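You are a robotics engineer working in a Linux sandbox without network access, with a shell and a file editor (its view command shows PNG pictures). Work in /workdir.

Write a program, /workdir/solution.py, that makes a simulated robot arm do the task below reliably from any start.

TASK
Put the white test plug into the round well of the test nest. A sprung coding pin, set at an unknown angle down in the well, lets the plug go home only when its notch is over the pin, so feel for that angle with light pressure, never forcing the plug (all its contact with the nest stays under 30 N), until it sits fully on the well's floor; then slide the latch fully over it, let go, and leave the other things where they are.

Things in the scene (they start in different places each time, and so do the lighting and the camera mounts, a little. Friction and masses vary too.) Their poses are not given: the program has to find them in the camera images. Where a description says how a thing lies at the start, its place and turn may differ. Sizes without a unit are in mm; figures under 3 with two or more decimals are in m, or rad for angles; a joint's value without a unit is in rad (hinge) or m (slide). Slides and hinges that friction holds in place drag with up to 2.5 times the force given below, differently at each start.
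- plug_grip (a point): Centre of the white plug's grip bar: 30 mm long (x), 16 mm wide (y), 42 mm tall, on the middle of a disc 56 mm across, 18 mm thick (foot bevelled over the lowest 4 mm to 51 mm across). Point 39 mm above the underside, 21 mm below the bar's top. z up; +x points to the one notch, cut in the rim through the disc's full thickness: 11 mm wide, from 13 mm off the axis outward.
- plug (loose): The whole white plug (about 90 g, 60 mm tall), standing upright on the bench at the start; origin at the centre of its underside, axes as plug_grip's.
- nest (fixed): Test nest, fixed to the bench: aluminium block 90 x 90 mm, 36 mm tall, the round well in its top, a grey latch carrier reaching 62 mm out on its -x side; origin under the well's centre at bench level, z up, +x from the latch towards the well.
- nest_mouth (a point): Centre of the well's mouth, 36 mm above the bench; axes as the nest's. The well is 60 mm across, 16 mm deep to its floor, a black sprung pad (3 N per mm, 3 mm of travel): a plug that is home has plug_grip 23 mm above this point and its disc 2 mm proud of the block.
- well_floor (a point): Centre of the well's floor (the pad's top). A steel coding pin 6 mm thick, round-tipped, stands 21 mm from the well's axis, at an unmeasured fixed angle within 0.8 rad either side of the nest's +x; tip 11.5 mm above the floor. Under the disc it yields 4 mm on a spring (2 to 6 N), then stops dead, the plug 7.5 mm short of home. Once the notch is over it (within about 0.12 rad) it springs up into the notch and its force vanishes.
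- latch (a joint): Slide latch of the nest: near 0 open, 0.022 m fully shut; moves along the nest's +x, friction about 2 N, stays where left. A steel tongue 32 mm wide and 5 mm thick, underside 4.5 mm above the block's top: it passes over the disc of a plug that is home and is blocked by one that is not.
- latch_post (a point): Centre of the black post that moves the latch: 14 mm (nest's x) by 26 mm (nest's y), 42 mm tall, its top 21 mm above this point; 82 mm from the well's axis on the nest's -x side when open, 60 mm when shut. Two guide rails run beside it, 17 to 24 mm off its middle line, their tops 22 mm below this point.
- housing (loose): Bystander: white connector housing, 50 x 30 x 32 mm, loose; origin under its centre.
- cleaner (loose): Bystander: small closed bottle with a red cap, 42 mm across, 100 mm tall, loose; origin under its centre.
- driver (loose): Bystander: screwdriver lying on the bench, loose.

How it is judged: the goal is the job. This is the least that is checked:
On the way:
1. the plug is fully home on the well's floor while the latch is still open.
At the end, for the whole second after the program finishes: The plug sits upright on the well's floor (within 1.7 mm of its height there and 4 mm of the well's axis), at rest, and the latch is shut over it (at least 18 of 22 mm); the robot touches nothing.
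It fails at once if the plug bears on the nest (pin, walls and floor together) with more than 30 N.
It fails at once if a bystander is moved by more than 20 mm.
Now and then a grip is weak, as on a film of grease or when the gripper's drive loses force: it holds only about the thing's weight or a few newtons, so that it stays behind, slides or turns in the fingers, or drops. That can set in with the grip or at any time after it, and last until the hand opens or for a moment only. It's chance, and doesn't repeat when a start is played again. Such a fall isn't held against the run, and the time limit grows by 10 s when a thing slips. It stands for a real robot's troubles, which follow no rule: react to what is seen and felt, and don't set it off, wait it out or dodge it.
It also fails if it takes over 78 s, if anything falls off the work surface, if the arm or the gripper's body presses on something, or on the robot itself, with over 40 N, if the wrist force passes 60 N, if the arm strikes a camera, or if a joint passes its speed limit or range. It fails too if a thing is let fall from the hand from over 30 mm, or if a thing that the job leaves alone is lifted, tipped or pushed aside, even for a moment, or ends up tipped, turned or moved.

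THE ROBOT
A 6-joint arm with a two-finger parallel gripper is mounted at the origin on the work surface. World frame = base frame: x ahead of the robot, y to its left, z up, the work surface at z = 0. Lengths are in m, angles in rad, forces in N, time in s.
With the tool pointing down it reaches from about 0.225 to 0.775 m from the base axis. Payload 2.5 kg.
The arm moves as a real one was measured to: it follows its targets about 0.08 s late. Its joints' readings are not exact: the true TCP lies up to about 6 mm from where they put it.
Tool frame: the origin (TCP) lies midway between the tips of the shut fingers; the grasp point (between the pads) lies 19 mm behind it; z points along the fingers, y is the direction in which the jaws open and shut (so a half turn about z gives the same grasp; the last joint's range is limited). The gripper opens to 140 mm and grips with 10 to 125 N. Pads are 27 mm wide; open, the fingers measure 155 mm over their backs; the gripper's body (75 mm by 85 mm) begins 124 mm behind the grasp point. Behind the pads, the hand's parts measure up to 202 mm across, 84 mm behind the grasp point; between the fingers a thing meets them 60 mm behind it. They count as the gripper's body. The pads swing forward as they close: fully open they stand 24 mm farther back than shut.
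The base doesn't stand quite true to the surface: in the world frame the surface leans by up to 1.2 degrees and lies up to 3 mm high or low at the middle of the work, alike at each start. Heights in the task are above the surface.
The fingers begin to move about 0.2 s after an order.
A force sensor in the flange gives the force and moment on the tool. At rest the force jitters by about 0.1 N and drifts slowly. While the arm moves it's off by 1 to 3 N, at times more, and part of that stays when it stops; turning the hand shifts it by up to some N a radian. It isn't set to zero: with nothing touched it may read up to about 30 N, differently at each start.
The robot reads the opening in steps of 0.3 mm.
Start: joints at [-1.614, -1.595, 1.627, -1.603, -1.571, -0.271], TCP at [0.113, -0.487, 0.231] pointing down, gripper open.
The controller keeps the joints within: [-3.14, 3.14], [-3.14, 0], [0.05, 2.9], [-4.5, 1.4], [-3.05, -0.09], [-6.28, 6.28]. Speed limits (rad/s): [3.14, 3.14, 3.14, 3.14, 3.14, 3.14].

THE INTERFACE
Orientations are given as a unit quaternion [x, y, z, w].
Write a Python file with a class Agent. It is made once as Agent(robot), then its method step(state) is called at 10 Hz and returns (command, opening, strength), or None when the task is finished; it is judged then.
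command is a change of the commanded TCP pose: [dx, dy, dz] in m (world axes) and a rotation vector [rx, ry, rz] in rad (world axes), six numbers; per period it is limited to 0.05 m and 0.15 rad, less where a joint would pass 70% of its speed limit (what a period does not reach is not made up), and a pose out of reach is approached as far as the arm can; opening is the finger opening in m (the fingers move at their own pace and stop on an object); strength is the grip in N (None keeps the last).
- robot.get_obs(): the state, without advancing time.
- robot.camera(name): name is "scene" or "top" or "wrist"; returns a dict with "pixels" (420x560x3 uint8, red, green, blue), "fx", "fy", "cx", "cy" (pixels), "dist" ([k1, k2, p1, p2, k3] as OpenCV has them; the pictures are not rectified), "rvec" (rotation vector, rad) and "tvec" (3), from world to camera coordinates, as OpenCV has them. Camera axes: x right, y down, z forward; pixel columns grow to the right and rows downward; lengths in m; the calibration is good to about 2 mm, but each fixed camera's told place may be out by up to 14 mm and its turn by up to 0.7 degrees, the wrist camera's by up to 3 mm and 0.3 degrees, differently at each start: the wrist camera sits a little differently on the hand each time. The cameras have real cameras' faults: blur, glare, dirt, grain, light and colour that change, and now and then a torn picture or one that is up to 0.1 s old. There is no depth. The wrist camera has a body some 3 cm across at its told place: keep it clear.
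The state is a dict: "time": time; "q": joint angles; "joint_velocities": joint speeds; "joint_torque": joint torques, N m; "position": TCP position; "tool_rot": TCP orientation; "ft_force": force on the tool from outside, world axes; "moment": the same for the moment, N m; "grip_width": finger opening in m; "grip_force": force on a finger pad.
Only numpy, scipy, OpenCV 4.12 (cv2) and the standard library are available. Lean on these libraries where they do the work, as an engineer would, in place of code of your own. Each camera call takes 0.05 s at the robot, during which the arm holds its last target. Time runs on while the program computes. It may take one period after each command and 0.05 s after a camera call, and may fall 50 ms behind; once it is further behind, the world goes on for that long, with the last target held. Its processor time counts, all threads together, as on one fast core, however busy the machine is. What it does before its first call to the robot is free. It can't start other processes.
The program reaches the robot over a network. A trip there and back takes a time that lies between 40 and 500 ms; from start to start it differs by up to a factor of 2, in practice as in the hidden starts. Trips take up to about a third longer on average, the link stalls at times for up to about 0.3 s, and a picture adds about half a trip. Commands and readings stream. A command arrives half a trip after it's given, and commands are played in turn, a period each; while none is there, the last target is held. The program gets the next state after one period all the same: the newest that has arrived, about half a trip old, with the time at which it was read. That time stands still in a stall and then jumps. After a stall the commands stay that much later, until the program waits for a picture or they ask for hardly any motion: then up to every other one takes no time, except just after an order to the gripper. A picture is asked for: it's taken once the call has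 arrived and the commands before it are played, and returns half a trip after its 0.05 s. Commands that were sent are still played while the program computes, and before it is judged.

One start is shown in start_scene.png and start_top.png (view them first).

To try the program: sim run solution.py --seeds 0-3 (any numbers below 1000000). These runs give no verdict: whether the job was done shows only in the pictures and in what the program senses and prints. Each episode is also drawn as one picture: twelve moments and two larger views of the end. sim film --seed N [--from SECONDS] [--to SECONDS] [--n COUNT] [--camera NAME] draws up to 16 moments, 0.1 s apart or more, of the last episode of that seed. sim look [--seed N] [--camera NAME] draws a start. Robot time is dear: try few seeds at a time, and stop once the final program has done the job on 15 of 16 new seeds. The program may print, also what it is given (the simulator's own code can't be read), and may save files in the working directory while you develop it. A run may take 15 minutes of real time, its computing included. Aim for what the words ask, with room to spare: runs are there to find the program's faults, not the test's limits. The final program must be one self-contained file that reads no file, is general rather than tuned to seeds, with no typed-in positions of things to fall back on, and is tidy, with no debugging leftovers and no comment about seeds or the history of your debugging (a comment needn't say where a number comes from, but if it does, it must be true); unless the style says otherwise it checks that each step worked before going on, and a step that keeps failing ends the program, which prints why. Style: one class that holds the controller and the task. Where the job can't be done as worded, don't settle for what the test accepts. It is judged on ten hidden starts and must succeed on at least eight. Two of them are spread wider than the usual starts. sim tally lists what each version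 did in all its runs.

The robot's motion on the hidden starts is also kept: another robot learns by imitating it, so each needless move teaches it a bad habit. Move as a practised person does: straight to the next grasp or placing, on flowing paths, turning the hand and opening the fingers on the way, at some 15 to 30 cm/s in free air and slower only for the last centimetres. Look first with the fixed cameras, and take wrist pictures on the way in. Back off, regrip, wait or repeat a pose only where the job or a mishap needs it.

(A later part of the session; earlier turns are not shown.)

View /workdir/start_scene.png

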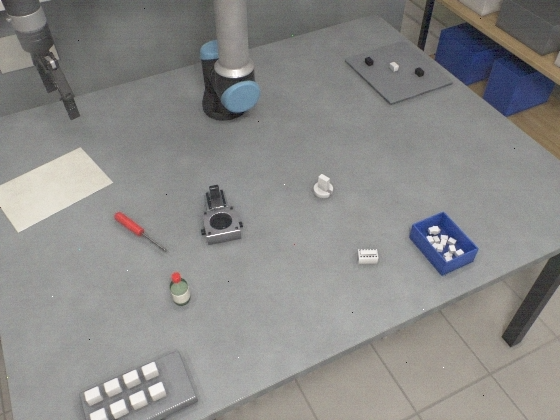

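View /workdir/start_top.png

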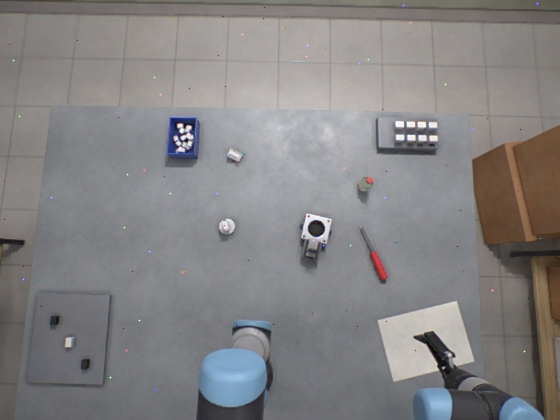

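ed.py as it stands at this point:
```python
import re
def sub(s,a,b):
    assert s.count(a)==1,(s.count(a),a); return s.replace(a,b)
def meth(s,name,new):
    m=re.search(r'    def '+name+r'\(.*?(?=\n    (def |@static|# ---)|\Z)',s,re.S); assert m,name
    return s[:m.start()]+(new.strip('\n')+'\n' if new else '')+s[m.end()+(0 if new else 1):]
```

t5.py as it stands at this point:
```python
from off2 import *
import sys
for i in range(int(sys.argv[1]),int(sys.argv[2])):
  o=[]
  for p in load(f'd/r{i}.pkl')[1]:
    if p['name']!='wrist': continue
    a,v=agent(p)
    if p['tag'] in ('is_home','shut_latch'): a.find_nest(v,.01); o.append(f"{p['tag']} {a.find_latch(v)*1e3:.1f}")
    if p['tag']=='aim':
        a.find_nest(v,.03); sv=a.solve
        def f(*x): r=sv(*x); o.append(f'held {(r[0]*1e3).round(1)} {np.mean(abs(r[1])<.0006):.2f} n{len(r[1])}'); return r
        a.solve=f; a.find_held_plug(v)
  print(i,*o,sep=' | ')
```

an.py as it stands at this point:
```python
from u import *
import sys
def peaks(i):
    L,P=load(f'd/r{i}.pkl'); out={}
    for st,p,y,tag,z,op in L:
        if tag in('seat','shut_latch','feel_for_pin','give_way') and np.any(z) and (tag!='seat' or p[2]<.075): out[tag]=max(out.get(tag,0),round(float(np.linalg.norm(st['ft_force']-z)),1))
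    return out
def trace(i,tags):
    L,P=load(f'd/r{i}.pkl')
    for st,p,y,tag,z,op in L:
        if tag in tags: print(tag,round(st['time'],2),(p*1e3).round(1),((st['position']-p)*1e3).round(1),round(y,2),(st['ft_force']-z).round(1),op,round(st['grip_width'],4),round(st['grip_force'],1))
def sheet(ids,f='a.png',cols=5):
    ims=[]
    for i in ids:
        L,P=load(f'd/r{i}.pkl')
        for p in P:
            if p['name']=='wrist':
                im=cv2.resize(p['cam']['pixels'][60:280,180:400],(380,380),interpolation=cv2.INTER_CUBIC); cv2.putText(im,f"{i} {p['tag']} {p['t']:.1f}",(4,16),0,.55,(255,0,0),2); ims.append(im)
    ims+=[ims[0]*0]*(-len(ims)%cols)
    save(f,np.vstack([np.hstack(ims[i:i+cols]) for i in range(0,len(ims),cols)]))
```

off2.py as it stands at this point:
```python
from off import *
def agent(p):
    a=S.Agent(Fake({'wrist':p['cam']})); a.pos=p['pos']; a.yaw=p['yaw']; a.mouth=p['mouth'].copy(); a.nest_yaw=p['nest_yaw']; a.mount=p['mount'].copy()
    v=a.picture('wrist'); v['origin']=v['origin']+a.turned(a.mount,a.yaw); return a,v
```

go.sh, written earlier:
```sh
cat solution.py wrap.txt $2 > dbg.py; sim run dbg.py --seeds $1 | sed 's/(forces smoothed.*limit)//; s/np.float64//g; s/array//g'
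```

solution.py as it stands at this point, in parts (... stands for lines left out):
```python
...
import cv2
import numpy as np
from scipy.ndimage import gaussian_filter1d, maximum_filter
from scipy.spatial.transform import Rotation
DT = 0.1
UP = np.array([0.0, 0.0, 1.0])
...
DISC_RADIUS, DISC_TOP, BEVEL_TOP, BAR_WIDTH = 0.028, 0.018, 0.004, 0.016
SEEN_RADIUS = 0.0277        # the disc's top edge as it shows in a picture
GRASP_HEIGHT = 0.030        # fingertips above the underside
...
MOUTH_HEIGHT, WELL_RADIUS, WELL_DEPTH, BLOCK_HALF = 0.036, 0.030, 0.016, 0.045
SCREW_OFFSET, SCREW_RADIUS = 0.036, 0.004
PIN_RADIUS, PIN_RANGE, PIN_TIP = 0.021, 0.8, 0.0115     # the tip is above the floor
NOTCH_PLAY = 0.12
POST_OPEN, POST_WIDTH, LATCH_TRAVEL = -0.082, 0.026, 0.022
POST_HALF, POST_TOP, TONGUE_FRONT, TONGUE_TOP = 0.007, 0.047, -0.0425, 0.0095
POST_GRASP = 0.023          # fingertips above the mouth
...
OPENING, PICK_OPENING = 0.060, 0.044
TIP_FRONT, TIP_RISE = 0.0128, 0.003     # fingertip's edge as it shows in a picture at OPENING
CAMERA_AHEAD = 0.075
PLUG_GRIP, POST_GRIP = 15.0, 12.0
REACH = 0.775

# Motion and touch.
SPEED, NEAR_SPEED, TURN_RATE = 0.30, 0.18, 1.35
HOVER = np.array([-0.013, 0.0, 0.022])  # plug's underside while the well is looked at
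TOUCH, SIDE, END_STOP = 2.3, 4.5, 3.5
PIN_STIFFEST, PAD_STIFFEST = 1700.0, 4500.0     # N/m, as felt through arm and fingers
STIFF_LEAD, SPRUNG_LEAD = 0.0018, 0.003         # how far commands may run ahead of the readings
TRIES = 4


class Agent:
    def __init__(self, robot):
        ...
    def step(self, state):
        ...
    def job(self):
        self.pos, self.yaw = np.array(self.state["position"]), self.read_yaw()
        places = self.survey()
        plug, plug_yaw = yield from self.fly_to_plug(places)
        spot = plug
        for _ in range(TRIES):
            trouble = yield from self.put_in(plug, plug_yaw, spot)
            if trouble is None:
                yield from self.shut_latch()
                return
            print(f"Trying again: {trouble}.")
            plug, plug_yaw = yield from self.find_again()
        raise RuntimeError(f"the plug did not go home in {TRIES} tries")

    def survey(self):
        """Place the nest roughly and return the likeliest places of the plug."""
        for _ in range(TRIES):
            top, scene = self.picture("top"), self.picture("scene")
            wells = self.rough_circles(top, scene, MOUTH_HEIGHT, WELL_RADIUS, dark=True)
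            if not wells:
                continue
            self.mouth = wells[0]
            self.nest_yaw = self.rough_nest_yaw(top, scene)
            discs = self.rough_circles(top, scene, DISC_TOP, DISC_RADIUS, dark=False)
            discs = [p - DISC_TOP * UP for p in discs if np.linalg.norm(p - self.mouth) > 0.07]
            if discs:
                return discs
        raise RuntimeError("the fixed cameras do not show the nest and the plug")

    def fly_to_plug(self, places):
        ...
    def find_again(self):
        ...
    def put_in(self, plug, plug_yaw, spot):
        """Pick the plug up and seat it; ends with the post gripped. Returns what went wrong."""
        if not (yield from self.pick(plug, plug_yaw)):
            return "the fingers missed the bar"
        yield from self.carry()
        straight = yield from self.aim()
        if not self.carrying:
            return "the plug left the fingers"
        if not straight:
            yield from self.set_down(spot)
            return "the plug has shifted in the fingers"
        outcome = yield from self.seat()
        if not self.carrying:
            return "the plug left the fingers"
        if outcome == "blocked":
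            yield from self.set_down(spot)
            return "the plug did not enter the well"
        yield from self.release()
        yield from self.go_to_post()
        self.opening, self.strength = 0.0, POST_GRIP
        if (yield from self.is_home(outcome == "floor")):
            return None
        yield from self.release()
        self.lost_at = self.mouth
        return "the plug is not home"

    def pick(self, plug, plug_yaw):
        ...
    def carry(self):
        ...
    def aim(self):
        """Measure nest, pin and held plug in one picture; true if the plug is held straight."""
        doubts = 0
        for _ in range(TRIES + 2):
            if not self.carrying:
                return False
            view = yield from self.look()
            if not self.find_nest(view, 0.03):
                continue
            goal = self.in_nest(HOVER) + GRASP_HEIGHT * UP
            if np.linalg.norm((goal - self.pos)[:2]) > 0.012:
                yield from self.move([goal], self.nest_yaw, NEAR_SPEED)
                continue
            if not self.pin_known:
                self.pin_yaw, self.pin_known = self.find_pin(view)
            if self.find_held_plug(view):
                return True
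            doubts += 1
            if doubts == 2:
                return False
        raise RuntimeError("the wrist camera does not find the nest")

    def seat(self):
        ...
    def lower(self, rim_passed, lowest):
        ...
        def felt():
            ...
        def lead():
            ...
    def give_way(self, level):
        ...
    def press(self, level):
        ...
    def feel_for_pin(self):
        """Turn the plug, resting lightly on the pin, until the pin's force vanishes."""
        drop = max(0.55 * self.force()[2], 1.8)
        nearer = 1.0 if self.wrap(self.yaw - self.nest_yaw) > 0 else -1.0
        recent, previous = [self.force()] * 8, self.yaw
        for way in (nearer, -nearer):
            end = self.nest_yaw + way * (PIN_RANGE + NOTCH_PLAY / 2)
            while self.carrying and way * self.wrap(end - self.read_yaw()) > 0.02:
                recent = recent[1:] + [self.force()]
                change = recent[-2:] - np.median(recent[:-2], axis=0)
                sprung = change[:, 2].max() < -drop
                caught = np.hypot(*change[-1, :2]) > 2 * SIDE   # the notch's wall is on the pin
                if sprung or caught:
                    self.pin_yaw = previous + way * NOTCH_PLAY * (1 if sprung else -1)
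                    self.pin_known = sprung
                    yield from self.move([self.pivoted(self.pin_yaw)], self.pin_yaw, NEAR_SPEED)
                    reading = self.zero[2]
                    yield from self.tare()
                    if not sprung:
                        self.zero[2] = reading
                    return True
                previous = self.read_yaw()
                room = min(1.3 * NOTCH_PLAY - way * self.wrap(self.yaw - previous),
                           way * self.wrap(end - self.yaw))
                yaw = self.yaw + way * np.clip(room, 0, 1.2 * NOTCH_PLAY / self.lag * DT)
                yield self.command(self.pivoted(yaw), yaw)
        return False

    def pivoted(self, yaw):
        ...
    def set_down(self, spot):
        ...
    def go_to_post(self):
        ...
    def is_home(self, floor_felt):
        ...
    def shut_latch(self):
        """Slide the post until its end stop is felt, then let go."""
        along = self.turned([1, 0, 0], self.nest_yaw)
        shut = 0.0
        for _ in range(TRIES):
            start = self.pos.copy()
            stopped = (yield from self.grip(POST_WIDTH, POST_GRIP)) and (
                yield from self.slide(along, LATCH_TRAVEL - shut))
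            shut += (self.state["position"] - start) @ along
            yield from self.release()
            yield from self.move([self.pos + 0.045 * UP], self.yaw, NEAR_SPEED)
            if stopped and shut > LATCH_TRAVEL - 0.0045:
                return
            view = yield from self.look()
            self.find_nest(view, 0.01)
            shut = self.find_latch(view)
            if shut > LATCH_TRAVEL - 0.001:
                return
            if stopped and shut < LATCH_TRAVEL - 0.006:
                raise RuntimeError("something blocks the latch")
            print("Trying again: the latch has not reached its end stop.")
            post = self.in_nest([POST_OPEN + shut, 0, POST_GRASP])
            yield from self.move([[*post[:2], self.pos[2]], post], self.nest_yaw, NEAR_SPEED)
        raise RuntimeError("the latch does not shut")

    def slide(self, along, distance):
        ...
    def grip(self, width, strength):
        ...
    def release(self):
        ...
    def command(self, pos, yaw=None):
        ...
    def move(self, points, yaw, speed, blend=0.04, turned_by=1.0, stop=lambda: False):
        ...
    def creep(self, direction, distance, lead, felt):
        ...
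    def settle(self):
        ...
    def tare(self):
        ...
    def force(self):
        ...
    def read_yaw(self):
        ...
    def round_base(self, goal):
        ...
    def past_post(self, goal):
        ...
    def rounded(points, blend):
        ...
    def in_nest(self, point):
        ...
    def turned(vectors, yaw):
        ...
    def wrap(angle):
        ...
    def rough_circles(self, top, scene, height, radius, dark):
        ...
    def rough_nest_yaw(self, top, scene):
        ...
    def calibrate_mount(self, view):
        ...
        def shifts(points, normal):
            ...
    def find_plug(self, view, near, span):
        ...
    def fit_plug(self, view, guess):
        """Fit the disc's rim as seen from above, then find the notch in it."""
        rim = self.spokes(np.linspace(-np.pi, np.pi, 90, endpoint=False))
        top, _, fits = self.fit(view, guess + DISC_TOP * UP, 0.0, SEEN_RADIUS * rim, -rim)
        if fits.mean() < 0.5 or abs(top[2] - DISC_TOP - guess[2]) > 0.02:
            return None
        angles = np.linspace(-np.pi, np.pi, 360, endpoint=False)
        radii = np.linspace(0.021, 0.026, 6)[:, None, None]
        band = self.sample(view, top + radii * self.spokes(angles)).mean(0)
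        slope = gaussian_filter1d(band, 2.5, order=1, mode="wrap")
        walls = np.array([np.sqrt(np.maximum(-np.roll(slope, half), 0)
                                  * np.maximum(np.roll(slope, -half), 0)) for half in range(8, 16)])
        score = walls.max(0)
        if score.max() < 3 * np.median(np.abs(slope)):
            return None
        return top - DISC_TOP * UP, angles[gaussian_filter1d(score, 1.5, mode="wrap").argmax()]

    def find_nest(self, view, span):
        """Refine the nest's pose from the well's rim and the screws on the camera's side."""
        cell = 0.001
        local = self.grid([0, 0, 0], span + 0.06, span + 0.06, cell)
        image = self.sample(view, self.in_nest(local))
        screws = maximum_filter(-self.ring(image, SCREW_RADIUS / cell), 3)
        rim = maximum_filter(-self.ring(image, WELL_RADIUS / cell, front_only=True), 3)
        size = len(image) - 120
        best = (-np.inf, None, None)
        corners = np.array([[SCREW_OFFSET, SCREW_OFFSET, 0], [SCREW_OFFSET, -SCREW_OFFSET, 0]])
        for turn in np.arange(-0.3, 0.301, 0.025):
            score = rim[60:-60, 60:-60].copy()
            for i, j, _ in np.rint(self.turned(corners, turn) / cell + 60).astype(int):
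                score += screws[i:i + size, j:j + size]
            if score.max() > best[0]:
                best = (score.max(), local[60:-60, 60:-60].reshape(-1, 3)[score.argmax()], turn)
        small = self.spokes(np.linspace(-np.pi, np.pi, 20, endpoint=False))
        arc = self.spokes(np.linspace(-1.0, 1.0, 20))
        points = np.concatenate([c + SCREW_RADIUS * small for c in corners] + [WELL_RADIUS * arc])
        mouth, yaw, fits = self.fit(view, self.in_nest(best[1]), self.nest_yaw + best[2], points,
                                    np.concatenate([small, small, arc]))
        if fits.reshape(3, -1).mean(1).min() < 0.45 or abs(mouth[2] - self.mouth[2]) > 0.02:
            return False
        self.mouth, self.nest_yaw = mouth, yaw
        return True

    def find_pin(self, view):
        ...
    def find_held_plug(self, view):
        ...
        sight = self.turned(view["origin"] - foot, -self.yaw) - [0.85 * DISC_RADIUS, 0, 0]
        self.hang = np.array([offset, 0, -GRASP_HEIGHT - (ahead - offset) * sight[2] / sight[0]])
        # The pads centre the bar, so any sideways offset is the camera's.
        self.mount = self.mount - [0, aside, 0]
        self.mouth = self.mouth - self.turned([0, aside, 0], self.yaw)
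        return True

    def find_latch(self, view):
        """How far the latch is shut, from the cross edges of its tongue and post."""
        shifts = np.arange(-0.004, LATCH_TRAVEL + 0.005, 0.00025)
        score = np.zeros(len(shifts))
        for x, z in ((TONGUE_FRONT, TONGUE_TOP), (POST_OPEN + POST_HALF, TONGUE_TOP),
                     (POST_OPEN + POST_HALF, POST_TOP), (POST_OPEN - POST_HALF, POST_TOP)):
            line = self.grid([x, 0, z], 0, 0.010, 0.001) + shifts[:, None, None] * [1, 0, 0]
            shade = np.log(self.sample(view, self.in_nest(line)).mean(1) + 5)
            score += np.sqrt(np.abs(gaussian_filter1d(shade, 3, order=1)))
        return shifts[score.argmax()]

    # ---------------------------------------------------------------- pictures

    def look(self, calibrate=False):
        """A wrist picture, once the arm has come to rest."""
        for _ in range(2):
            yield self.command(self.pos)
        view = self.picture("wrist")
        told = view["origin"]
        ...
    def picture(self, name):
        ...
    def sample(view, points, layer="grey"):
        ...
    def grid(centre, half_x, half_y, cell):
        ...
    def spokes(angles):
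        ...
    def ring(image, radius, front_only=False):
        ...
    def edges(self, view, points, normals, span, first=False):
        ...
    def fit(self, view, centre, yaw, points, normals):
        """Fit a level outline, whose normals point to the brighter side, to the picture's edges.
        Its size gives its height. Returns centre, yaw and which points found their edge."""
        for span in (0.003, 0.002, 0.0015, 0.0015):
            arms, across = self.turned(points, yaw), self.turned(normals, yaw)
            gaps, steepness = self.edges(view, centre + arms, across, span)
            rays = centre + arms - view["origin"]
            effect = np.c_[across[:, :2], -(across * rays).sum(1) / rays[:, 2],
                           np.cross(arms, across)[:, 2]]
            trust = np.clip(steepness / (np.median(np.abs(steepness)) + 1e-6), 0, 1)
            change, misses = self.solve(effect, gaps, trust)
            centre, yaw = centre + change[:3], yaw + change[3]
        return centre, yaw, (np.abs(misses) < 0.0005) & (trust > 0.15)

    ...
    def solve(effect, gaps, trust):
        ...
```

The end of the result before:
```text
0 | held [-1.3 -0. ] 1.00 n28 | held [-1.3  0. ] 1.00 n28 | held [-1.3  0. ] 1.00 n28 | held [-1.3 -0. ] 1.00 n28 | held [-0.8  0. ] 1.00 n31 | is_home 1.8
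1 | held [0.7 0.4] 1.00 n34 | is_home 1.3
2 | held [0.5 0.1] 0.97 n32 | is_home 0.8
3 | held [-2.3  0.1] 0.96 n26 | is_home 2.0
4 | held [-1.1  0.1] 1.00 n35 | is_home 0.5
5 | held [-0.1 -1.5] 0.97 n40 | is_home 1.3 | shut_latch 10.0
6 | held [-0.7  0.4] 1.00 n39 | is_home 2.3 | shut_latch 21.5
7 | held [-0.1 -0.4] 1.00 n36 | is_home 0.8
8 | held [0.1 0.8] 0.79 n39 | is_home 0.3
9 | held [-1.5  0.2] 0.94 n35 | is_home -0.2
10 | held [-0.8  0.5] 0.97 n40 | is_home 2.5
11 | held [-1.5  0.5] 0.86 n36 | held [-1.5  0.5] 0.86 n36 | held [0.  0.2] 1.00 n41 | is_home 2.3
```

```bash
cd /workdir; python3 - <<'E'
from ed import *
s=open('solution.py').read()
s=meth(s,'find_latch','''
    def find_latch(self, view):
        """How far the latch is shut, from the cross edges of its tongue and its black post."""
        shifts = np.arange(-0.004, LATCH_TRAVEL + 0.005, 0.00025)

        def slope(x, z):
            lines = self.grid([x, 0, z], 0, 0.010, 0.001) + shifts[:, None, None] * [1, 0, 0]
            shade = np.log(self.sample(view, self.in_nest(lines)).mean(1) + 5)
            return gaussian_filter1d(shade, 3, order=1)

        edges = (np.abs(slope(TONGUE_FRONT, TONGUE_TOP)), slope(POST_OPEN + POST_HALF, TONGUE_TOP),
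                 slope(POST_OPEN + POST_HALF, POST_TOP), -slope(POST_OPEN - POST_HALF, POST_TOP))
        return shifts[np.sqrt(np.maximum(edges, 0)).sum(0).argmax()]
''')
open('solution.py','w').write(s)
E
python3 t5.py 0 12 | grep -o '\(is_home\|shut_latch\) [-0-9.]*' | xargs
cat blind.txt > fault.txt; cat >> fault.txt <<'E'
_pr=Agent.press
def _press(s,l):
    r=yield from _pr(s,l)
    if not hasattr(s,'did'):
        s.did=1; s.zero[2]-=2; print('   FAKE floor'); return 3000.
    return r
Agent.press=_press
_sl=Agent.slide
def _slide(s,along,d):
    if not hasattr(s,'did2'):
        s.did2=1; yield from s.move([s.pos+.009*along],s.yaw,.04); print('   FAKE short'); return False
    return (yield from _sl(s,along,d))
Agent.slide=_slide
E
sh go.sh 8-9 fault.txt
```

```text
is_home 1.8 is_home 1.3 is_home 1.3 is_home 2.3 is_home 0.8 is_home 1.3 shut_latch 24.3 is_home 2.3 shut_latch 21.5 is_home 0.8 is_home 0.3 is_home 0.3 is_home 2.5 is_home 2.3
seed 8: ran (50.93 s, 0.06 s of it while the program computed)
  peaks : {'wrist_N': 18.44, 'joint_speed': 0.36}
  printed:
    0.0-3.8 fly_to_plug (([0.4808, 0.2128, 0.0067]), (0.017453292519943542)) mount [0.5 0.3 0. ]
    log 12
       nest True [ 1.4519 -2.7047 -3.3232]
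       true pin 0.58
       held True [  0.1131   0.     -30.    ] 0.8
    7.6-7.8 aim True mouth [ 0.5994 -0.1207  0.036 ] yaw 0.19 pin -0.32 False
    10.3-11.0 press 1039.920667042955 
       FAKE floor
    11.0-16.3 feel_for_pin False 
    7.8-16.3 seat blocked level 10.7 lag 0.28
    16.3-24.3 set_down None 
    Trying again: the plug did not enter the well.
    24.3-25.4 find_again (([0.4816, 0.2129, 0.0055]), (1.0471975511965974)) 
       nest True [-0.1556  0.6665  0.2958]
       true pin 0.6
       held True [  0.2927   0.     -30.    ] 0.6
    29.2-29.4 aim True mouth [ 0.5993 -0.1206  0.0363] yaw 0.19 pin -0.3 False
    32.7-33.5 press 1200.0498095004098 
    33.5-39.4 feel_for_pin True 
    29.4-41.0 seat floor level -2.2 lag 0.37
       nest True [-0.573   0.6537  0.2975]
       home (([ 0.2811, -0.1789, -1.6002]), (0.01))
    42.8-43.0 is_home True 
       FAKE short
       nest True [ 0.4382 -0.2216 -0.3295]
       latch 0.009000000000000011
    Trying again: the latch has not reached its end stop.
    46.8-48.4 slide True 
    43.0-49.5 shut_latch None 
    Done: the plug is home and the latch is shut.
seed 9: ran (36.05 s, 0.06 s of it while the program computed)
  peaks : {'wrist_N': 11.83, 'joint_speed': 0.45}
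  printed:
    0.0-4.3 fly_to_plug (([0.6159, 0.2748, 0.0045]), (0.1919862177193763)) mount [-0.6  2.5  0. ]
    log 13
       nest True [ 1.9893 -6.5137 -1.9731]
       true pin 0.36
       held True [ -0.7073   0.     -30.    ] 0.5
    8.4-8.6 aim True mouth [ 0.513  -0.1912  0.0363] yaw 0.19 pin -0.54 False
    11.7-12.6 press 1324.86801485429 
       FAKE floor
    8.6-12.6 seat floor level 9.6 lag 0.32
       nest False [0. 0. 0.]
       home (([-0.4046,  0.9166,  5.443 ]), (-0.03))
       nest True [-0.8908  0.7982  1.2904]
       home (([ 0.4566, -0.0136,  4.2281]), (-0.01))
       nest False [0. 0. 0.]
       home (([ 0.4624, -0.0177,  4.1227]), (-0.03))
    14.3-15.4 is_home False 
    Trying again: the plug is not home.
    16.0-16.9 find_again (([ 0.5136, -0.1899,  0.027 ]), (-0.3839724354387526)) 
       nest True [ 0.9153 -0.2248 -1.2357]
       true pin 0.36
       held True [ -1.1707   0.     -30.    ] 0.2
    19.9-20.1 aim True mouth [ 0.513  -0.1908  0.0363] yaw 0.18 pin -0.54 False
    23.9-24.9 press 2620.8376983615185 
    20.1-24.9 seat floor level 5.1 lag 0.32
       nest False [0. 0. 0.]
       home (([0.136 , 0.0975, 5.5908]), (0.01))
       nest False [0. 0. 0.]
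       home (([0.1303, 0.0812, 5.218 ]), (0.02))
       nest False [0. 0. 0.]
       home (([0.1251, 0.0803, 5.245 ]), (0.02))
    26.6-27.7 is_home False 
    Trying again: the plug is not home.
    28.3-29.2 find_again (([ 0.514 , -0.1906,  0.0264]), (-0.3141592653589793)) 
       nest False [0. 0. 0.]
       nest False [0. 0. 0.]
       nest False [0. 0. 0.]
       nest False [0. 0. 0.]
       nest False [0. 0. 0.]
       nest False [0. 0. 0.]
    Stopped: the wrist camera does not find the nest.
seed 8 drawn, picture: /workdir/pics/film_40_8.png
seed 9 drawn, picture: /workdir/pics/film_40_9.png
2 run
```

```bash
cd /workdir; python3 -c "
from an import *
sheet([13])
for i in (12,9,10,11):
  L,P=load(f'd/r{i}.pkl')
  print(i,' '.join(f'{y:.2f}:{(st[\"ft_force\"]-z)[2]:.1f}' for st,p,y,tag,z,op in L if tag=='feel_for_pin'))
L,P=load('d/r13.pkl')
print(' '.join(f'{st[\"time\"]:.1f}:{p[2]*1e3:.1f}:{(st[\"ft_force\"]-z).round(1)}' for st,p,y,tag,z,op in L if 23<st['time']<25.2))
"
```

View /workdir/a.png

```text
12 -0.18:5.4 -0.23:5.4 -0.29:5.5 -0.30:4.5 -0.35:4.5 -0.40:5.5 -0.44:5.2 -0.48:5.3 -0.53:5.0 -0.57:4.7 -0.60:3.8 -0.65:5.3 -0.67:5.3 -0.67:4.8 -0.67:4.9 -0.67:4.7 -0.62:4.7 -0.57:4.9 -0.52:4.0 -0.47:3.9 -0.42:4.1 -0.37:3.4 -0.32:5.2 -0.27:4.7 -0.22:4.5 -0.17:5.1 -0.12:3.9 -0.06:4.6 -0.01:4.6 0.04:4.5 0.09:3.9 0.14:4.7 0.19:5.0 0.24:4.2 0.29:4.4 0.34:4.9 0.39:5.1 0.43:3.8 0.48:3.7 0.53:5.2 0.59:5.1 0.64:4.0 0.69:2.6 0.74:0.7 0.79:1.8 0.84:1.6 0.89:1.5 0.94:2.0 0.99:1.7 1.04:0.5 1.05:1.2 1.05:1.9 -0.15:4.1 -0.19:4.0 -0.23:4.0 -0.27:4.5 -0.31:4.5 -0.35:4.5 -0.39:4.2 -0.43:3.8 -0.47:4.2 -0.51:4.0 -0.55:4.6 -0.58:4.4 -0.62:3.8 -0.66:4.1 -0.67:3.6 -0.67:4.3 -0.63:4.4 -0.60:4.2 -0.56:4.8 -0.52:4.8 -0.48:3.8 -0.44:3.5 -0.40:3.0 -0.36:4.4 -0.32:3.7 -0.28:4.4 -0.24:3.9 -0.20:3.6 -0.16:4.5 -0.13:3.7 -0.09:3.3 -0.05:3.5 -0.01:3.7 0.03:4.1 0.07:3.9 0.11:3.7 0.15:3.8 0.19:4.3 0.23:3.1 0.27:3.3 0.31:4.0 0.35:4.0 0.38:3.5 0.42:3.8 0.46:3.5 0.50:4.2 0.54:4.6 0.58:3.1 0.62:4.2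 0.66:2.6 0.70:0.4 0.70:0.5 0.70:-0.6 0.70:0.6 0.70:0.5 0.71:0.9 0.71:0.6 0.71:0.4 0.71:0.3
9 -0.46:3.9 -0.50:3.6 -0.54:3.8 -0.59:2.6 -0.63:3.2 -0.67:3.1 -0.71:3.9 -0.75:3.2 -0.80:2.8 -0.84:3.2 -0.88:3.1 -0.92:3.6 -0.97:3.5 -1.01:3.0 -1.05:3.8 -1.05:3.1 -1.05:3.4 -1.05:3.5 -1.01:3.5 -0.97:3.5 -0.92:3.5 -0.88:3.9 -0.84:2.9 -0.80:3.7 -0.75:3.8 -0.71:3.6 -0.67:3.3 -0.63:3.8 -0.58:4.4 -0.54:3.8 -0.50:3.4 -0.46:3.3 -0.42:4.2 -0.37:3.8 -0.33:4.0 -0.29:1.3 -0.29:0.4 -0.29:1.1 -0.30:0.0 -0.31:-1.2 -0.32:-0.8 -0.32:-0.8 -0.33:-1.3 -0.33:-0.6
10 -0.40:4.9 -0.45:4.8 -0.49:4.5 -0.54:4.8 -0.59:4.6 -0.63:4.8 -0.67:4.3 -0.67:4.2 -0.67:4.3 -0.63:3.9 -0.58:4.2 -0.53:3.8 -0.49:4.4 -0.44:4.9 -0.39:3.8 -0.35:3.6 -0.30:4.3 -0.25:3.8 -0.21:3.9 -0.16:4.8 -0.11:4.5 -0.07:4.6 -0.02:4.4 0.03:4.5 0.07:4.7 0.12:3.5 0.17:3.9 0.21:4.1 0.26:4.5 0.31:4.4 0.35:4.5 0.40:3.7 0.45:0.5 0.45:0.9 0.44:1.2 0.44:0.8 0.43:0.4 0.42:0.3 0.42:-0.1 0.42:0.2 0.42:0.3
11 -0.65:3.2 -0.70:2.9 -0.76:2.3 -0.81:0.2 -0.81:0.0 -0.81:0.5 -0.80:0.3 -0.80:0.2 -0.79:0.2 -0.79:-0.3 -0.79:0.0 -0.79:0.2
23.1:60.8:[-0.5 -0.8  0.9] 23.2:59.8:[-0.3 -0.5  0.4] 23.3:58.9:[ 0.4 -0.1  0.5] 23.4:58.2:[0.3 0.1 0.1] 23.5:57.2:[ 0.4 -0.2  0.8] 23.6:56.3:[ 0.4 -0.3  0.7] 23.7:55.3:[ 0.4 -1.   0.4] 23.8:54.5:[-0.1 -0.4  2.1] 23.9:56.7:[-0.6 -0.5  3.3] 24.0:56.7:[-0.4 -0.6  5.2] 24.1:56.7:[-0.8 -0.4  6.7] 24.2:56.7:[-0.9  0.1  3.5] 24.3:56.7:[-0.1 -0.   2.8] 24.4:55.2:[ 0.1 -0.4  2.9] 24.5:55.2:[-0.  -0.3  2.9] 24.6:55.2:[-0.2 -0.3  2.9] 24.7:55.2:[-0.6  0.1  4.9] 24.8:55.2:[-0.1  0.3  6.6] 24.9:55.2:[-0.5  0.4  6.8] 25.0:55.2:[-0.6  0.4  6.8] 25.1:55.2:[-0.7  0.4  6.8] 25.2:55.2:[-0.6  0.6  6.8]
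```

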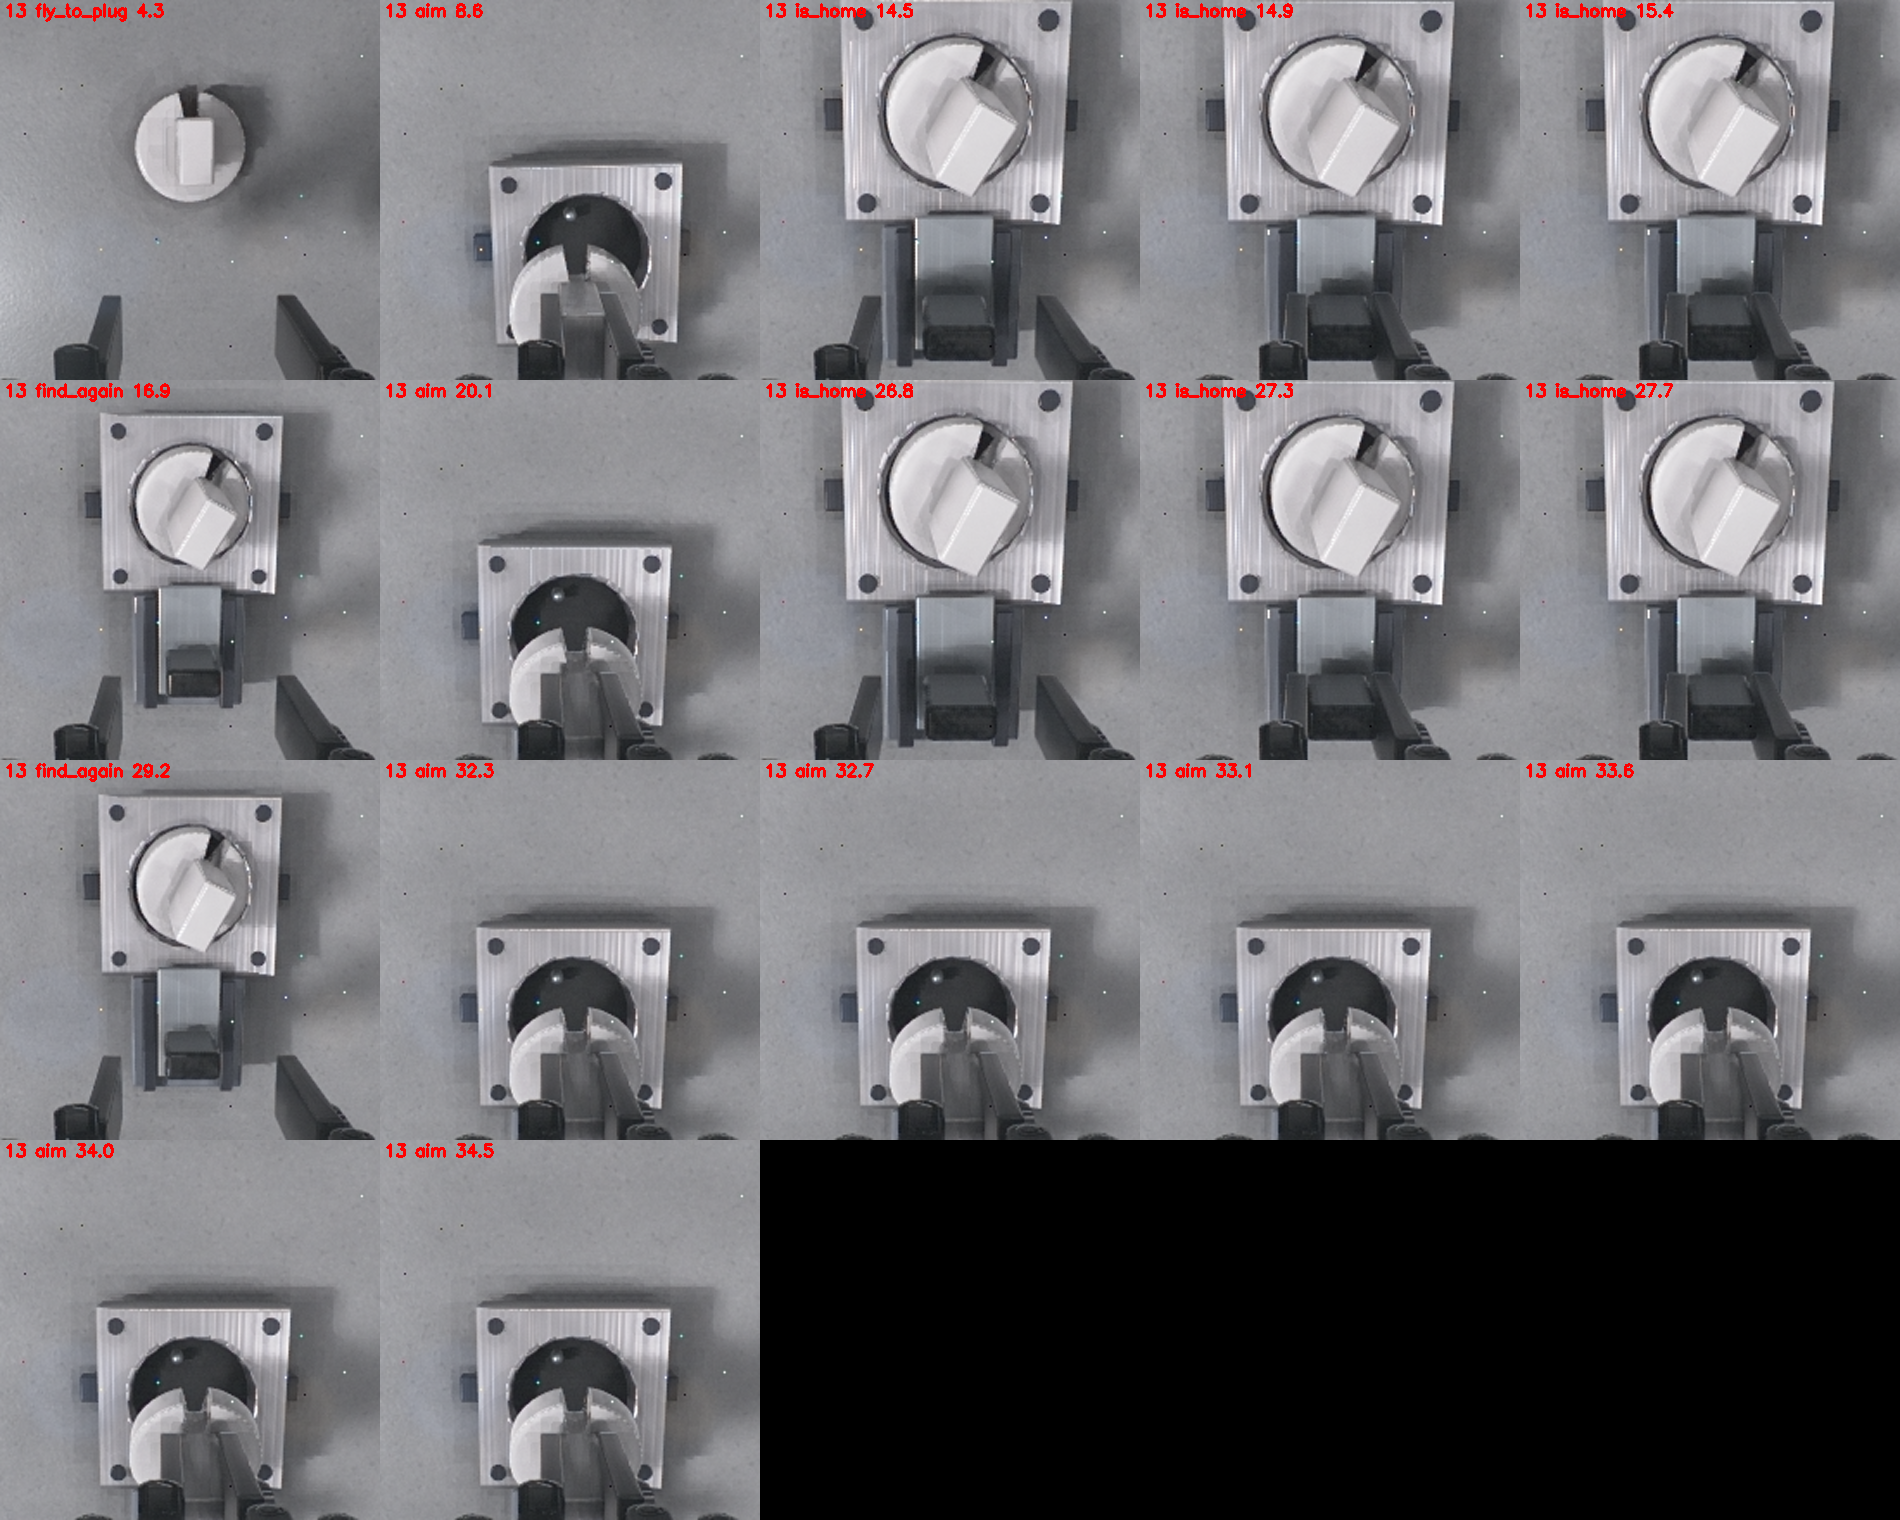

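```bash
cd /workdir; cat > t6.py <<'E'
from off2 import *
for i in range(0,14):
  for p in load(f'd/r{i}.pkl')[1]:
    if p['tag'] in('aim','is_home') and (i<13 or p['t']<33):
        a,v=agent(p); sv=a.solve; last=[]
        def f(*x): r=sv(*x); last[:]=[r[1],x[2]]; return r
        a.solve=f; ft=a.fit; res=[]
        def g(v,c,y,P,N): r=ft(v,c,y,P,N); m=last[0].copy(); r2=ft(v,r[0],r[1],P[:40],N[:40]); res[:]=[r,r2,m]; return r
        a.fit=g; ok=a.find_nest(v,.03); m=res[2].reshape(3,-1)*1e3
        print(i,p['tag'],ok,res[0][2].reshape(3,-1).mean(1),np.median(m,1).round(2),np.median(abs(m),1).round(2),(a.turned(res[1][0]-res[0][0],-a.nest_yaw)*1e3).round(1))
E
python3 t6.py
```

```text
0 aim True [0.95 0.85 0.85] [-0.11  0.11  0.19] [0.15 0.11 0.25] [-0.1 -0.1  0.1]
0 aim True [1.   0.85 0.7 ] [-0.1   0.13  0.24] [0.15 0.13 0.3 ] [-0.1 -0.1  0.2]
0 aim True [1.   0.85 0.7 ] [-0.1   0.1   0.26] [0.12 0.1  0.3 ] [-0.1 -0.1  0.2]
0 aim True [1.  0.8 0.8] [-0.1   0.1   0.25] [0.15 0.1  0.29] [-0.1 -0.1  0.2]
0 aim True [1.   1.   0.75] [-0.11  0.12  0.2 ] [0.11 0.15 0.2 ] [-0.1 -0.1  0.4]
0 is_home True [1.   0.9  0.65] [-0.1   0.17  0.31] [0.11 0.17 0.31] [-0.1 -0.  -0.1]
1 aim True [0.9  1.   0.75] [0.12 0.11 0.11] [0.12 0.11 0.2 ] [-0.   0.   0.3]
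1 is_home True [0.85 0.95 0.7 ] [0.08 0.09 0.4 ] [0.1  0.14 0.4 ] [-0.1 -0.  -0.3]
2 aim True [0.95 1.   0.85] [-0.1   0.15  0.14] [0.15 0.18 0.28] [-0.1  0.   0.7]
2 is_home True [1.   1.   0.75] [0.05 0.1  0.05] [0.15 0.1  0.1 ] [-0.1 -0.  -0. ]
3 aim True [1.   1.   0.95] [ 0.    0.01 -0.09] [0.11 0.11 0.14] [ 0.1 -0.1  0.2]
3 is_home True [1.   1.   0.95] [0.05 0.09 0.11] [0.11 0.1  0.12] [-0.1  0.1  0. ]
4 aim True [1.  1.  0.7] [-0.    0.1   0.25] [0.1  0.1  0.25] [-0.1  0.   0.2]
4 is_home True [0.9 1.  1. ] [0.1  0.1  0.11] [0.1  0.1  0.15] [-0.1 -0.1 -0.1]
5 aim True [1.  1.  0.7] [-0.12  0.1   0.36] [0.15 0.11 0.4 ] [-0.1 -0.   0.1]
5 is_home True [1. 1. 1.] [-0.1   0.15  0.2 ] [0.1  0.15 0.2 ] [-0.1  0.  -0.1]
6 aim True [1.   0.95 0.85] [0.19 0.11 0.3 ] [0.19 0.11 0.3 ] [-0.1 -0.   0.4]
6 is_home True [1.   0.95 0.6 ] [0.12 0.09 0.31] [0.12 0.12 0.31] [-0.1  0.1  0. ]
7 aim True [1.   1.   0.95] [0.01 0.05 0.09] [0.11 0.08 0.15] [-0.1 -0.1 -0.2]
7 is_home True [1. 1. 1.] [0.1  0.01 0.1 ] [0.1  0.08 0.1 ] [-0.1 -0.  -0.1]
8 aim True [1.   1.   0.95] [-0.2  0.1  0.2] [0.2 0.1 0.2] [-0.2 -0.1 -0.1]
8 is_home True [1.  1.  0.5] [-0.09  0.15  0.4 ] [0.1 0.2 0.4] [-0.1 -0.   0.1]
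9 aim True [1.   1.   0.75] [-0.15  0.1   0.16] [0.15 0.1  0.2 ] [-0.   0.   0.3]
9 is_home True [1.   0.95 1.  ] [-0.08  0.2   0.1 ] [0.1  0.2  0.15] [-0.1 -0.   0.1]
10 aim True [1.   1.   0.45] [-0.15  0.1   0.4 ] [0.15 0.1  0.5 ] [-0.1 -0.   0.2]
10 is_home True [1.   0.95 0.7 ] [-0.1   0.15  0.31] [0.1  0.2  0.31] [-0.1 -0.   0. ]
11 aim True [1.  1.  0.8] [0.09 0.19 0.11] [0.14 0.19 0.15] [-0.1 -0.1  0.3]
11 aim True [1.   1.   0.85] [0.1  0.17 0.1 ] [0.19 0.17 0.14] [-0.1 -0.1  0.2]
11 aim True [1.   0.75 0.9 ] [0.05 0.27 0.21] [0.19 0.27 0.22] [-0.1  0.   0.9]
11 is_home True [1.   1.   0.75] [0.02 0.12 0.12] [0.08 0.12 0.2 ] [-0.1 -0.1  0.2]
12 aim True [1.   1.   0.95] [-0.2   0.09  0.21] [0.2  0.09 0.22] [-0.2 -0.1 -0.1]
12 aim True [0.9 1.  0.9] [-0.15  0.1   0.13] [0.19 0.1  0.15] [-0.2 -0.2 -0.3]
12 is_home True [1.   1.   0.95] [-0.11  0.18  0.15] [0.11 0.18 0.19] [-0.  0.  0.]
13 aim True [1.  1.  0.5] [-0.09  0.15  0.46] [0.09 0.15 0.46] [-0.1  0.   0.2]
13 is_home False [1.   1.   0.35] [-0.09  0.18  0.61] [0.1  0.18 0.61] [-0.1 -0.   0.1]
13 is_home True [1.   0.95 0.45] [-0.12  0.15  0.59] [0.12 0.15 0.59] [-0.1 -0.  -0.2]
13 is_home False [1.   1.   0.35] [-0.1   0.16  0.56] [0.1  0.16 0.56] [-0.1 -0.  -0. ]
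13 aim True [1.  1.  0.5] [-0.2   0.12  0.45] [0.2  0.12 0.45] [-0.1 -0.   0.2]
13 is_home False [1.   0.95 0.25] [-0.1   0.19  0.6 ] [0.15 0.19 0.65] [-0.1 -0.1  0.3]
13 is_home False [1.  1.  0.2] [-0.09  0.2   0.59] [0.1  0.2  0.64] [-0.1 -0.1 -0.1]
13 is_home False [1.   1.   0.15] [-0.09  0.2   0.61] [0.09 0.2  0.65] [-0.1 -0.1 -0. ]
13 aim False [1.  1.  0.4] [-0.12  0.11  0.66] [0.12 0.15 0.66] [-0.1 -0.   0.1]
13 aim False [1.  1.  0.4] [-0.11  0.15  0.61] [0.12 0.19 0.61] [-0.1 -0.   0.3]
```

```bash
cd /workdir; python3 - <<'E'
from ed import *
s=open('solution.py').read()
s=sub(s,"Returns centre, yaw and which points found their edge.","Returns centre, yaw and each point's distance from an edge.")
s=sub(s,"(np.abs(misses) < 0.0005) & (trust > 0.15)","np.where(trust > 0.1, np.abs(misses), np.inf)")
s=sub(s,"top, _, fits = self.fit","top, _, misses = self.fit")
s=sub(s,"if fits.mean() < 0.5 or abs(top","if np.mean(misses < 0.0005) < 0.5 or abs(top")
s=sub(s,'''        mouth, yaw, fits = self.fit(view, self.in_nest(best[1]), self.nest_yaw + best[2], points,
                                    np.concatenate([small, small, arc]))
        if fits.reshape(3, -1).mean(1).min() < 0.45 or abs(mouth[2] - self.mouth[2]) > 0.02:
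''','''        mouth, yaw, misses = self.fit(view, self.in_nest(best[1]), self.nest_yaw + best[2], points,
                                      np.concatenate([small, small, arc]))
        allowed = [0.0005, 0.0005, 0.0012]  # the rim's glint makes it the vaguer mark
        typical = np.median(misses.reshape(3, -1), axis=1)
        if np.any(typical > allowed) or abs(mouth[2] - self.mouth[2]) > 0.02:
''')
s=sub(s,"        drop = max(0.55 * self.force()[2], 1.8)\n","")
s=sub(s,"< -drop","< -PIN_DROP")
s=sub(s,"[self.force()] * 8","[self.force()] * 10")
s=sub(s,"np.median(recent[:-2], axis=0)","np.median(recent[:-3], axis=0)")
s=sub(s,"TOUCH, SIDE, END_STOP = 2.3, 4.5, 3.5","TOUCH, SIDE, PIN_DROP, END_STOP = 2.3, 4.5, 1.8, 3.5")
s=sub(s,'''        yield from self.carry()
''','''        if np.abs(self.turned(plug - self.mouth, -self.nest_yaw)[:2]).max() < BLOCK_HALF + 0.02:
            yield from self.set_down(spot)
            return "the plug may have been gripped aslant on the nest"
        yield from self.carry()
''')
s=sub(s,"        for _ in range(TRIES):\n            trouble","        for _ in range(TRIES + 1):\n            trouble")
s=sub(s,'f"the plug did not go home in {TRIES} tries"','"the plug does not go home"')
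s=sub(s,'''            if not self.find_nest(view, 0.03):
                continue
''','''            if not self.find_nest(view, 0.03):
                if attempt % 2:     # not a passing fault: shift the view off any dirt or glare
                    aside = self.turned([0, 0.008 * (-1) ** (attempt // 2) * attempt, 0], self.yaw)
                    yield from self.move([self.pos + aside], self.yaw, NEAR_SPEED)
                continue
''')
s=sub(s,"for _ in range(TRIES + 2):","for attempt in range(TRIES + 2):")
s=sub(s,'''                    aside = self.turned([0, 0.008 * (-1) ** (attempt // 2) * attempt, 0], self.yaw)
                    yield from self.move([self.pos + aside], self.yaw, NEAR_SPEED)
''','''                    yield from self.move([self.pos + 0.006 * UP], self.yaw + 0.25, NEAR_SPEED)
''')
open('solution.py','w').write(s)
E
sh go.sh 9 fault.txt;  sh go.sh 12-17
```

```text
seed 9: ran (52.28 s, 0.05 s of it while the program computed)
  peaks : {'wrist_N': 20.63, 'joint_speed': 0.43}
  printed:
    0.0-4.3 fly_to_plug (([0.6159, 0.2749, 0.0044]), (0.1919862177193763)) mount [-0.55  2.5   0.  ]
    log 14
       nest True [ 2.0137 -6.5027 -1.8774]
       true pin 0.37
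       held True [ -0.7993   0.     -30.    ] 0.6
    8.4-8.6 aim True mouth [ 0.5131 -0.1913  0.0363] yaw 0.18 pin -0.53 False
    11.8-12.7 press 1024.8453275809434 
       FAKE floor
    8.6-12.7 seat floor level 8.4 lag 0.31
       nest True [-0.9548  0.9006  1.4892]
       home (([-0.0013, -0.432 ,  4.291 ]), (-0.02))
       nest True [ 0.1026 -0.1182 -0.4491]
       home (([-0.1231, -0.4574,  4.7107]), (-0.04))
       nest True [-0.0025 -0.0022  0.0682]
       home (([-0.1253, -0.441 ,  4.6456]), (-0.0))
    14.4-15.4 is_home False 
    Trying again: the plug is not home.
    16.1-17.0 find_again (([ 0.513 , -0.1903,  0.0269]), (-0.3839724354387526)) 
    19.1-27.0 set_down None 
    Trying again: the plug may have been gripped aslant on the nest.
    27.0-28.1 find_again (([0.6181, 0.2752, 0.0046]), (-0.4537856055185254)) 
       nest True [ 0.5816 -0.2586 -1.393 ]
       true pin 0.37
       held True [ -0.2069   0.     -30.    ] 0.5
    32.5-32.7 aim True mouth [ 0.5129 -0.1912  0.036 ] yaw 0.18 pin -0.53 False
    35.7-36.8 press 1038.1978288832058 
    36.8-41.2 feel_for_pin True 
    32.7-42.7 seat floor level -1.9 lag 0.31
       nest True [-0.6822  0.8997  1.4803]
       home (([-0.0669, -0.3092, -1.5917]), (-0.0))
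    44.1-44.3 is_home True 
       FAKE short
       nest True [ 0.6814 -0.2975 -0.5384]
       latch 0.011500000000000014
    Trying again: the latch has not reached its end stop.
    48.1-49.8 slide True 
    44.3-50.9 shut_latch None 
    Done: the plug is home and the latch is shut.
seed 9 drawn, picture: /workdir/pics/film_41_9.png
1 run
seed 12: ran (17.54 s, 0.06 s of it while the program computed)
  peaks : {'wrist_N': 19.88, 'joint_speed': 0.36}
  printed:
    0.0-3.9 fly_to_plug (([0.6296, 0.1266, 0.004 ]), (0.20943951023931984)) mount [-0.75  0.9   0.  ]
    log 16
       nest True [ 0.6347 -5.145  -0.7717]
       held True [ -1.2345   0.     -30.    ] 0.6
    6.7-7.0 aim True mouth [ 0.6391 -0.0201  0.0372] yaw -0.17 pin -0.23 True
    7.0-11.1 seat floor level -1.7 lag 0.31
       nest True [-0.0197  1.0499  1.5267]
       home (([ 0.2838,  0.0284, -2.0472]), (0.0))
    12.5-12.7 is_home True 
    13.0-15.0 slide True 
    12.7-16.1 shut_latch None 
    Done: the plug is home and the latch is shut.
seed 13: ran (19.36 s, 0.06 s of it while the program computed)
  peaks : {'wrist_N': 21.68, 'joint_speed': 0.43}
  printed:
    0.0-4.1 fly_to_plug (([0.556 , 0.2457, 0.0057]), (0.5410520681182422)) mount [-0.2  3.   0. ]
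    log 17
       nest True [ 1.3346 -3.5823 -0.5839]
       held True [ -1.6881   0.     -30.    ] 0.5
    8.1-8.3 aim True mouth [ 0.5453 -0.0614  0.0383] yaw -0.13 pin -0.67 True
    8.3-13.0 seat floor level -2.7 lag 0.32
       nest True [-0.2053  1.1627  1.2756]
       home (([ 0.552 , -0.0389, -1.8538]), (-0.01))
    15.0-15.2 is_home True 
    15.6-16.9 slide True 
    15.2-18.0 shut_latch None 
    Done: the plug is home and the latch is shut.
seed 14: ran (17.51 s, 0.06 s of it while the program computed)
  peaks : {'wrist_N': 19.76, 'joint_speed': 0.38}
  printed:
    0.0-3.9 fly_to_plug (([0.6415, 0.1507, 0.0024]), (-0.34906585039886595)) mount [0.85 1.6  0.  ]
    log 15
       nest True [-2.4398 -5.8622 -2.7213]
       held True [  0.2284   0.     -30.    ] 0.5
    7.5-7.7 aim True mouth [ 0.7111 -0.0866  0.0345] yaw 0.23 pin 0.2 True
    7.7-11.6 seat floor level -2.3 lag 0.28
       nest True [-0.6357  0.9546  0.6609]
       home (([ 0.2242, -0.48  , -1.4507]), (0.0))
    13.0-13.2 is_home True 
    13.5-15.0 slide True 
    13.2-16.1 shut_latch None 
    Done: the plug is home and the latch is shut.
seed 15: ran (18.01 s, 0.07 s of it while the program computed)
  peaks : {'wrist_N': 22.12, 'joint_speed': 0.43}
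  printed:
    0.0-3.7 fly_to_plug (([0.5682, 0.1206, 0.0051]), (0.6632251157578453)) mount [ 0.15 -1.6   0.  ]
    log 18
       nest True [ 0.5616 -1.4453  0.1674]
       held True [ -1.8769   0.     -30.    ] 0.6
    7.8-8.0 aim True mouth [ 0.5415 -0.0375  0.0387] yaw -0.26 pin 0.11 True
    8.0-11.9 seat floor level -0.6 lag 0.26
       nest True [0.1957 1.022  0.36  ]
       home (([ 0.0199,  0.1068, -0.512 ]), (-0.01))
    13.3-13.5 is_home True 
    13.8-15.5 slide True 
    13.5-16.6 shut_latch None 
    Done: the plug is home and the latch is shut.
seed 16: ran (18.46 s, 0.06 s of it while the program computed)
  peaks : {'wrist_N': 19.99, 'joint_speed': 0.38}
  printed:
    0.0-4.1 fly_to_plug (([0.6327, 0.2319, 0.0047]), (0.41887902047863923)) mount [1.75 0.9  0.  ]
    log 19
       nest True [ 1.3617 -9.0626 -2.8364]
       held True [ -1.0738   0.     -30.    ] 0.8
    8.4-8.6 aim True mouth [ 0.61   -0.2399  0.0355] yaw -0.07 pin 0.17 True
    8.6-12.4 seat floor level -2.1 lag 0.28
       nest True [-0.4203  0.853   0.494 ]
       home (([ 0.434 , -0.3129, -1.7508]), (-0.01))
    13.7-13.9 is_home True 
    14.2-16.0 slide True 
    13.9-17.1 shut_latch None 
    Done: the plug is home and the latch is shut.
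seed 17: ran (20.4 s, 0.06 s of it while the program computed)
  peaks : {'wrist_N': 17.77, 'joint_speed': 0.43}
  printed:
    0.0-3.7 fly_to_plug (([0.4824, 0.1472, 0.0062]), (-0.8028514559173914)) mount [-1.6  1.1  0. ]
    log 20
       nest True [-0.6713 -7.5106 -4.3911]
       held True [  1.       0.     -33.4717] 0.9
    8.2-8.4 aim True mouth [ 0.6257 -0.2421  0.0347] yaw -0.06 pin -0.45 True
    8.4-14.1 seat floor level -0.9 lag 0.39
       nest True [-0.323   0.9398  1.6359]
       home (([ 0.8091, -0.3322, -1.7277]), (-0.01))
    15.6-15.8 is_home True 
    16.2-17.9 slide True 
    15.8-19.0 shut_latch None 
    Done: the plug is home and the latch is shut.
seed 12 drawn, picture: /workdir/pics/film_47_12.png
seed 13 drawn, picture: /workdir/pics/film_47_13.png
seed 14 drawn, picture: /workdir/pics/film_47_14.png
seed 15 drawn, picture: /workdir/pics/film_47_15.png
seed 16 drawn, picture: /workdir/pics/film_47_16.png
seed 17 drawn, picture: /workdir/pics/film_47_17.png
6 run
```

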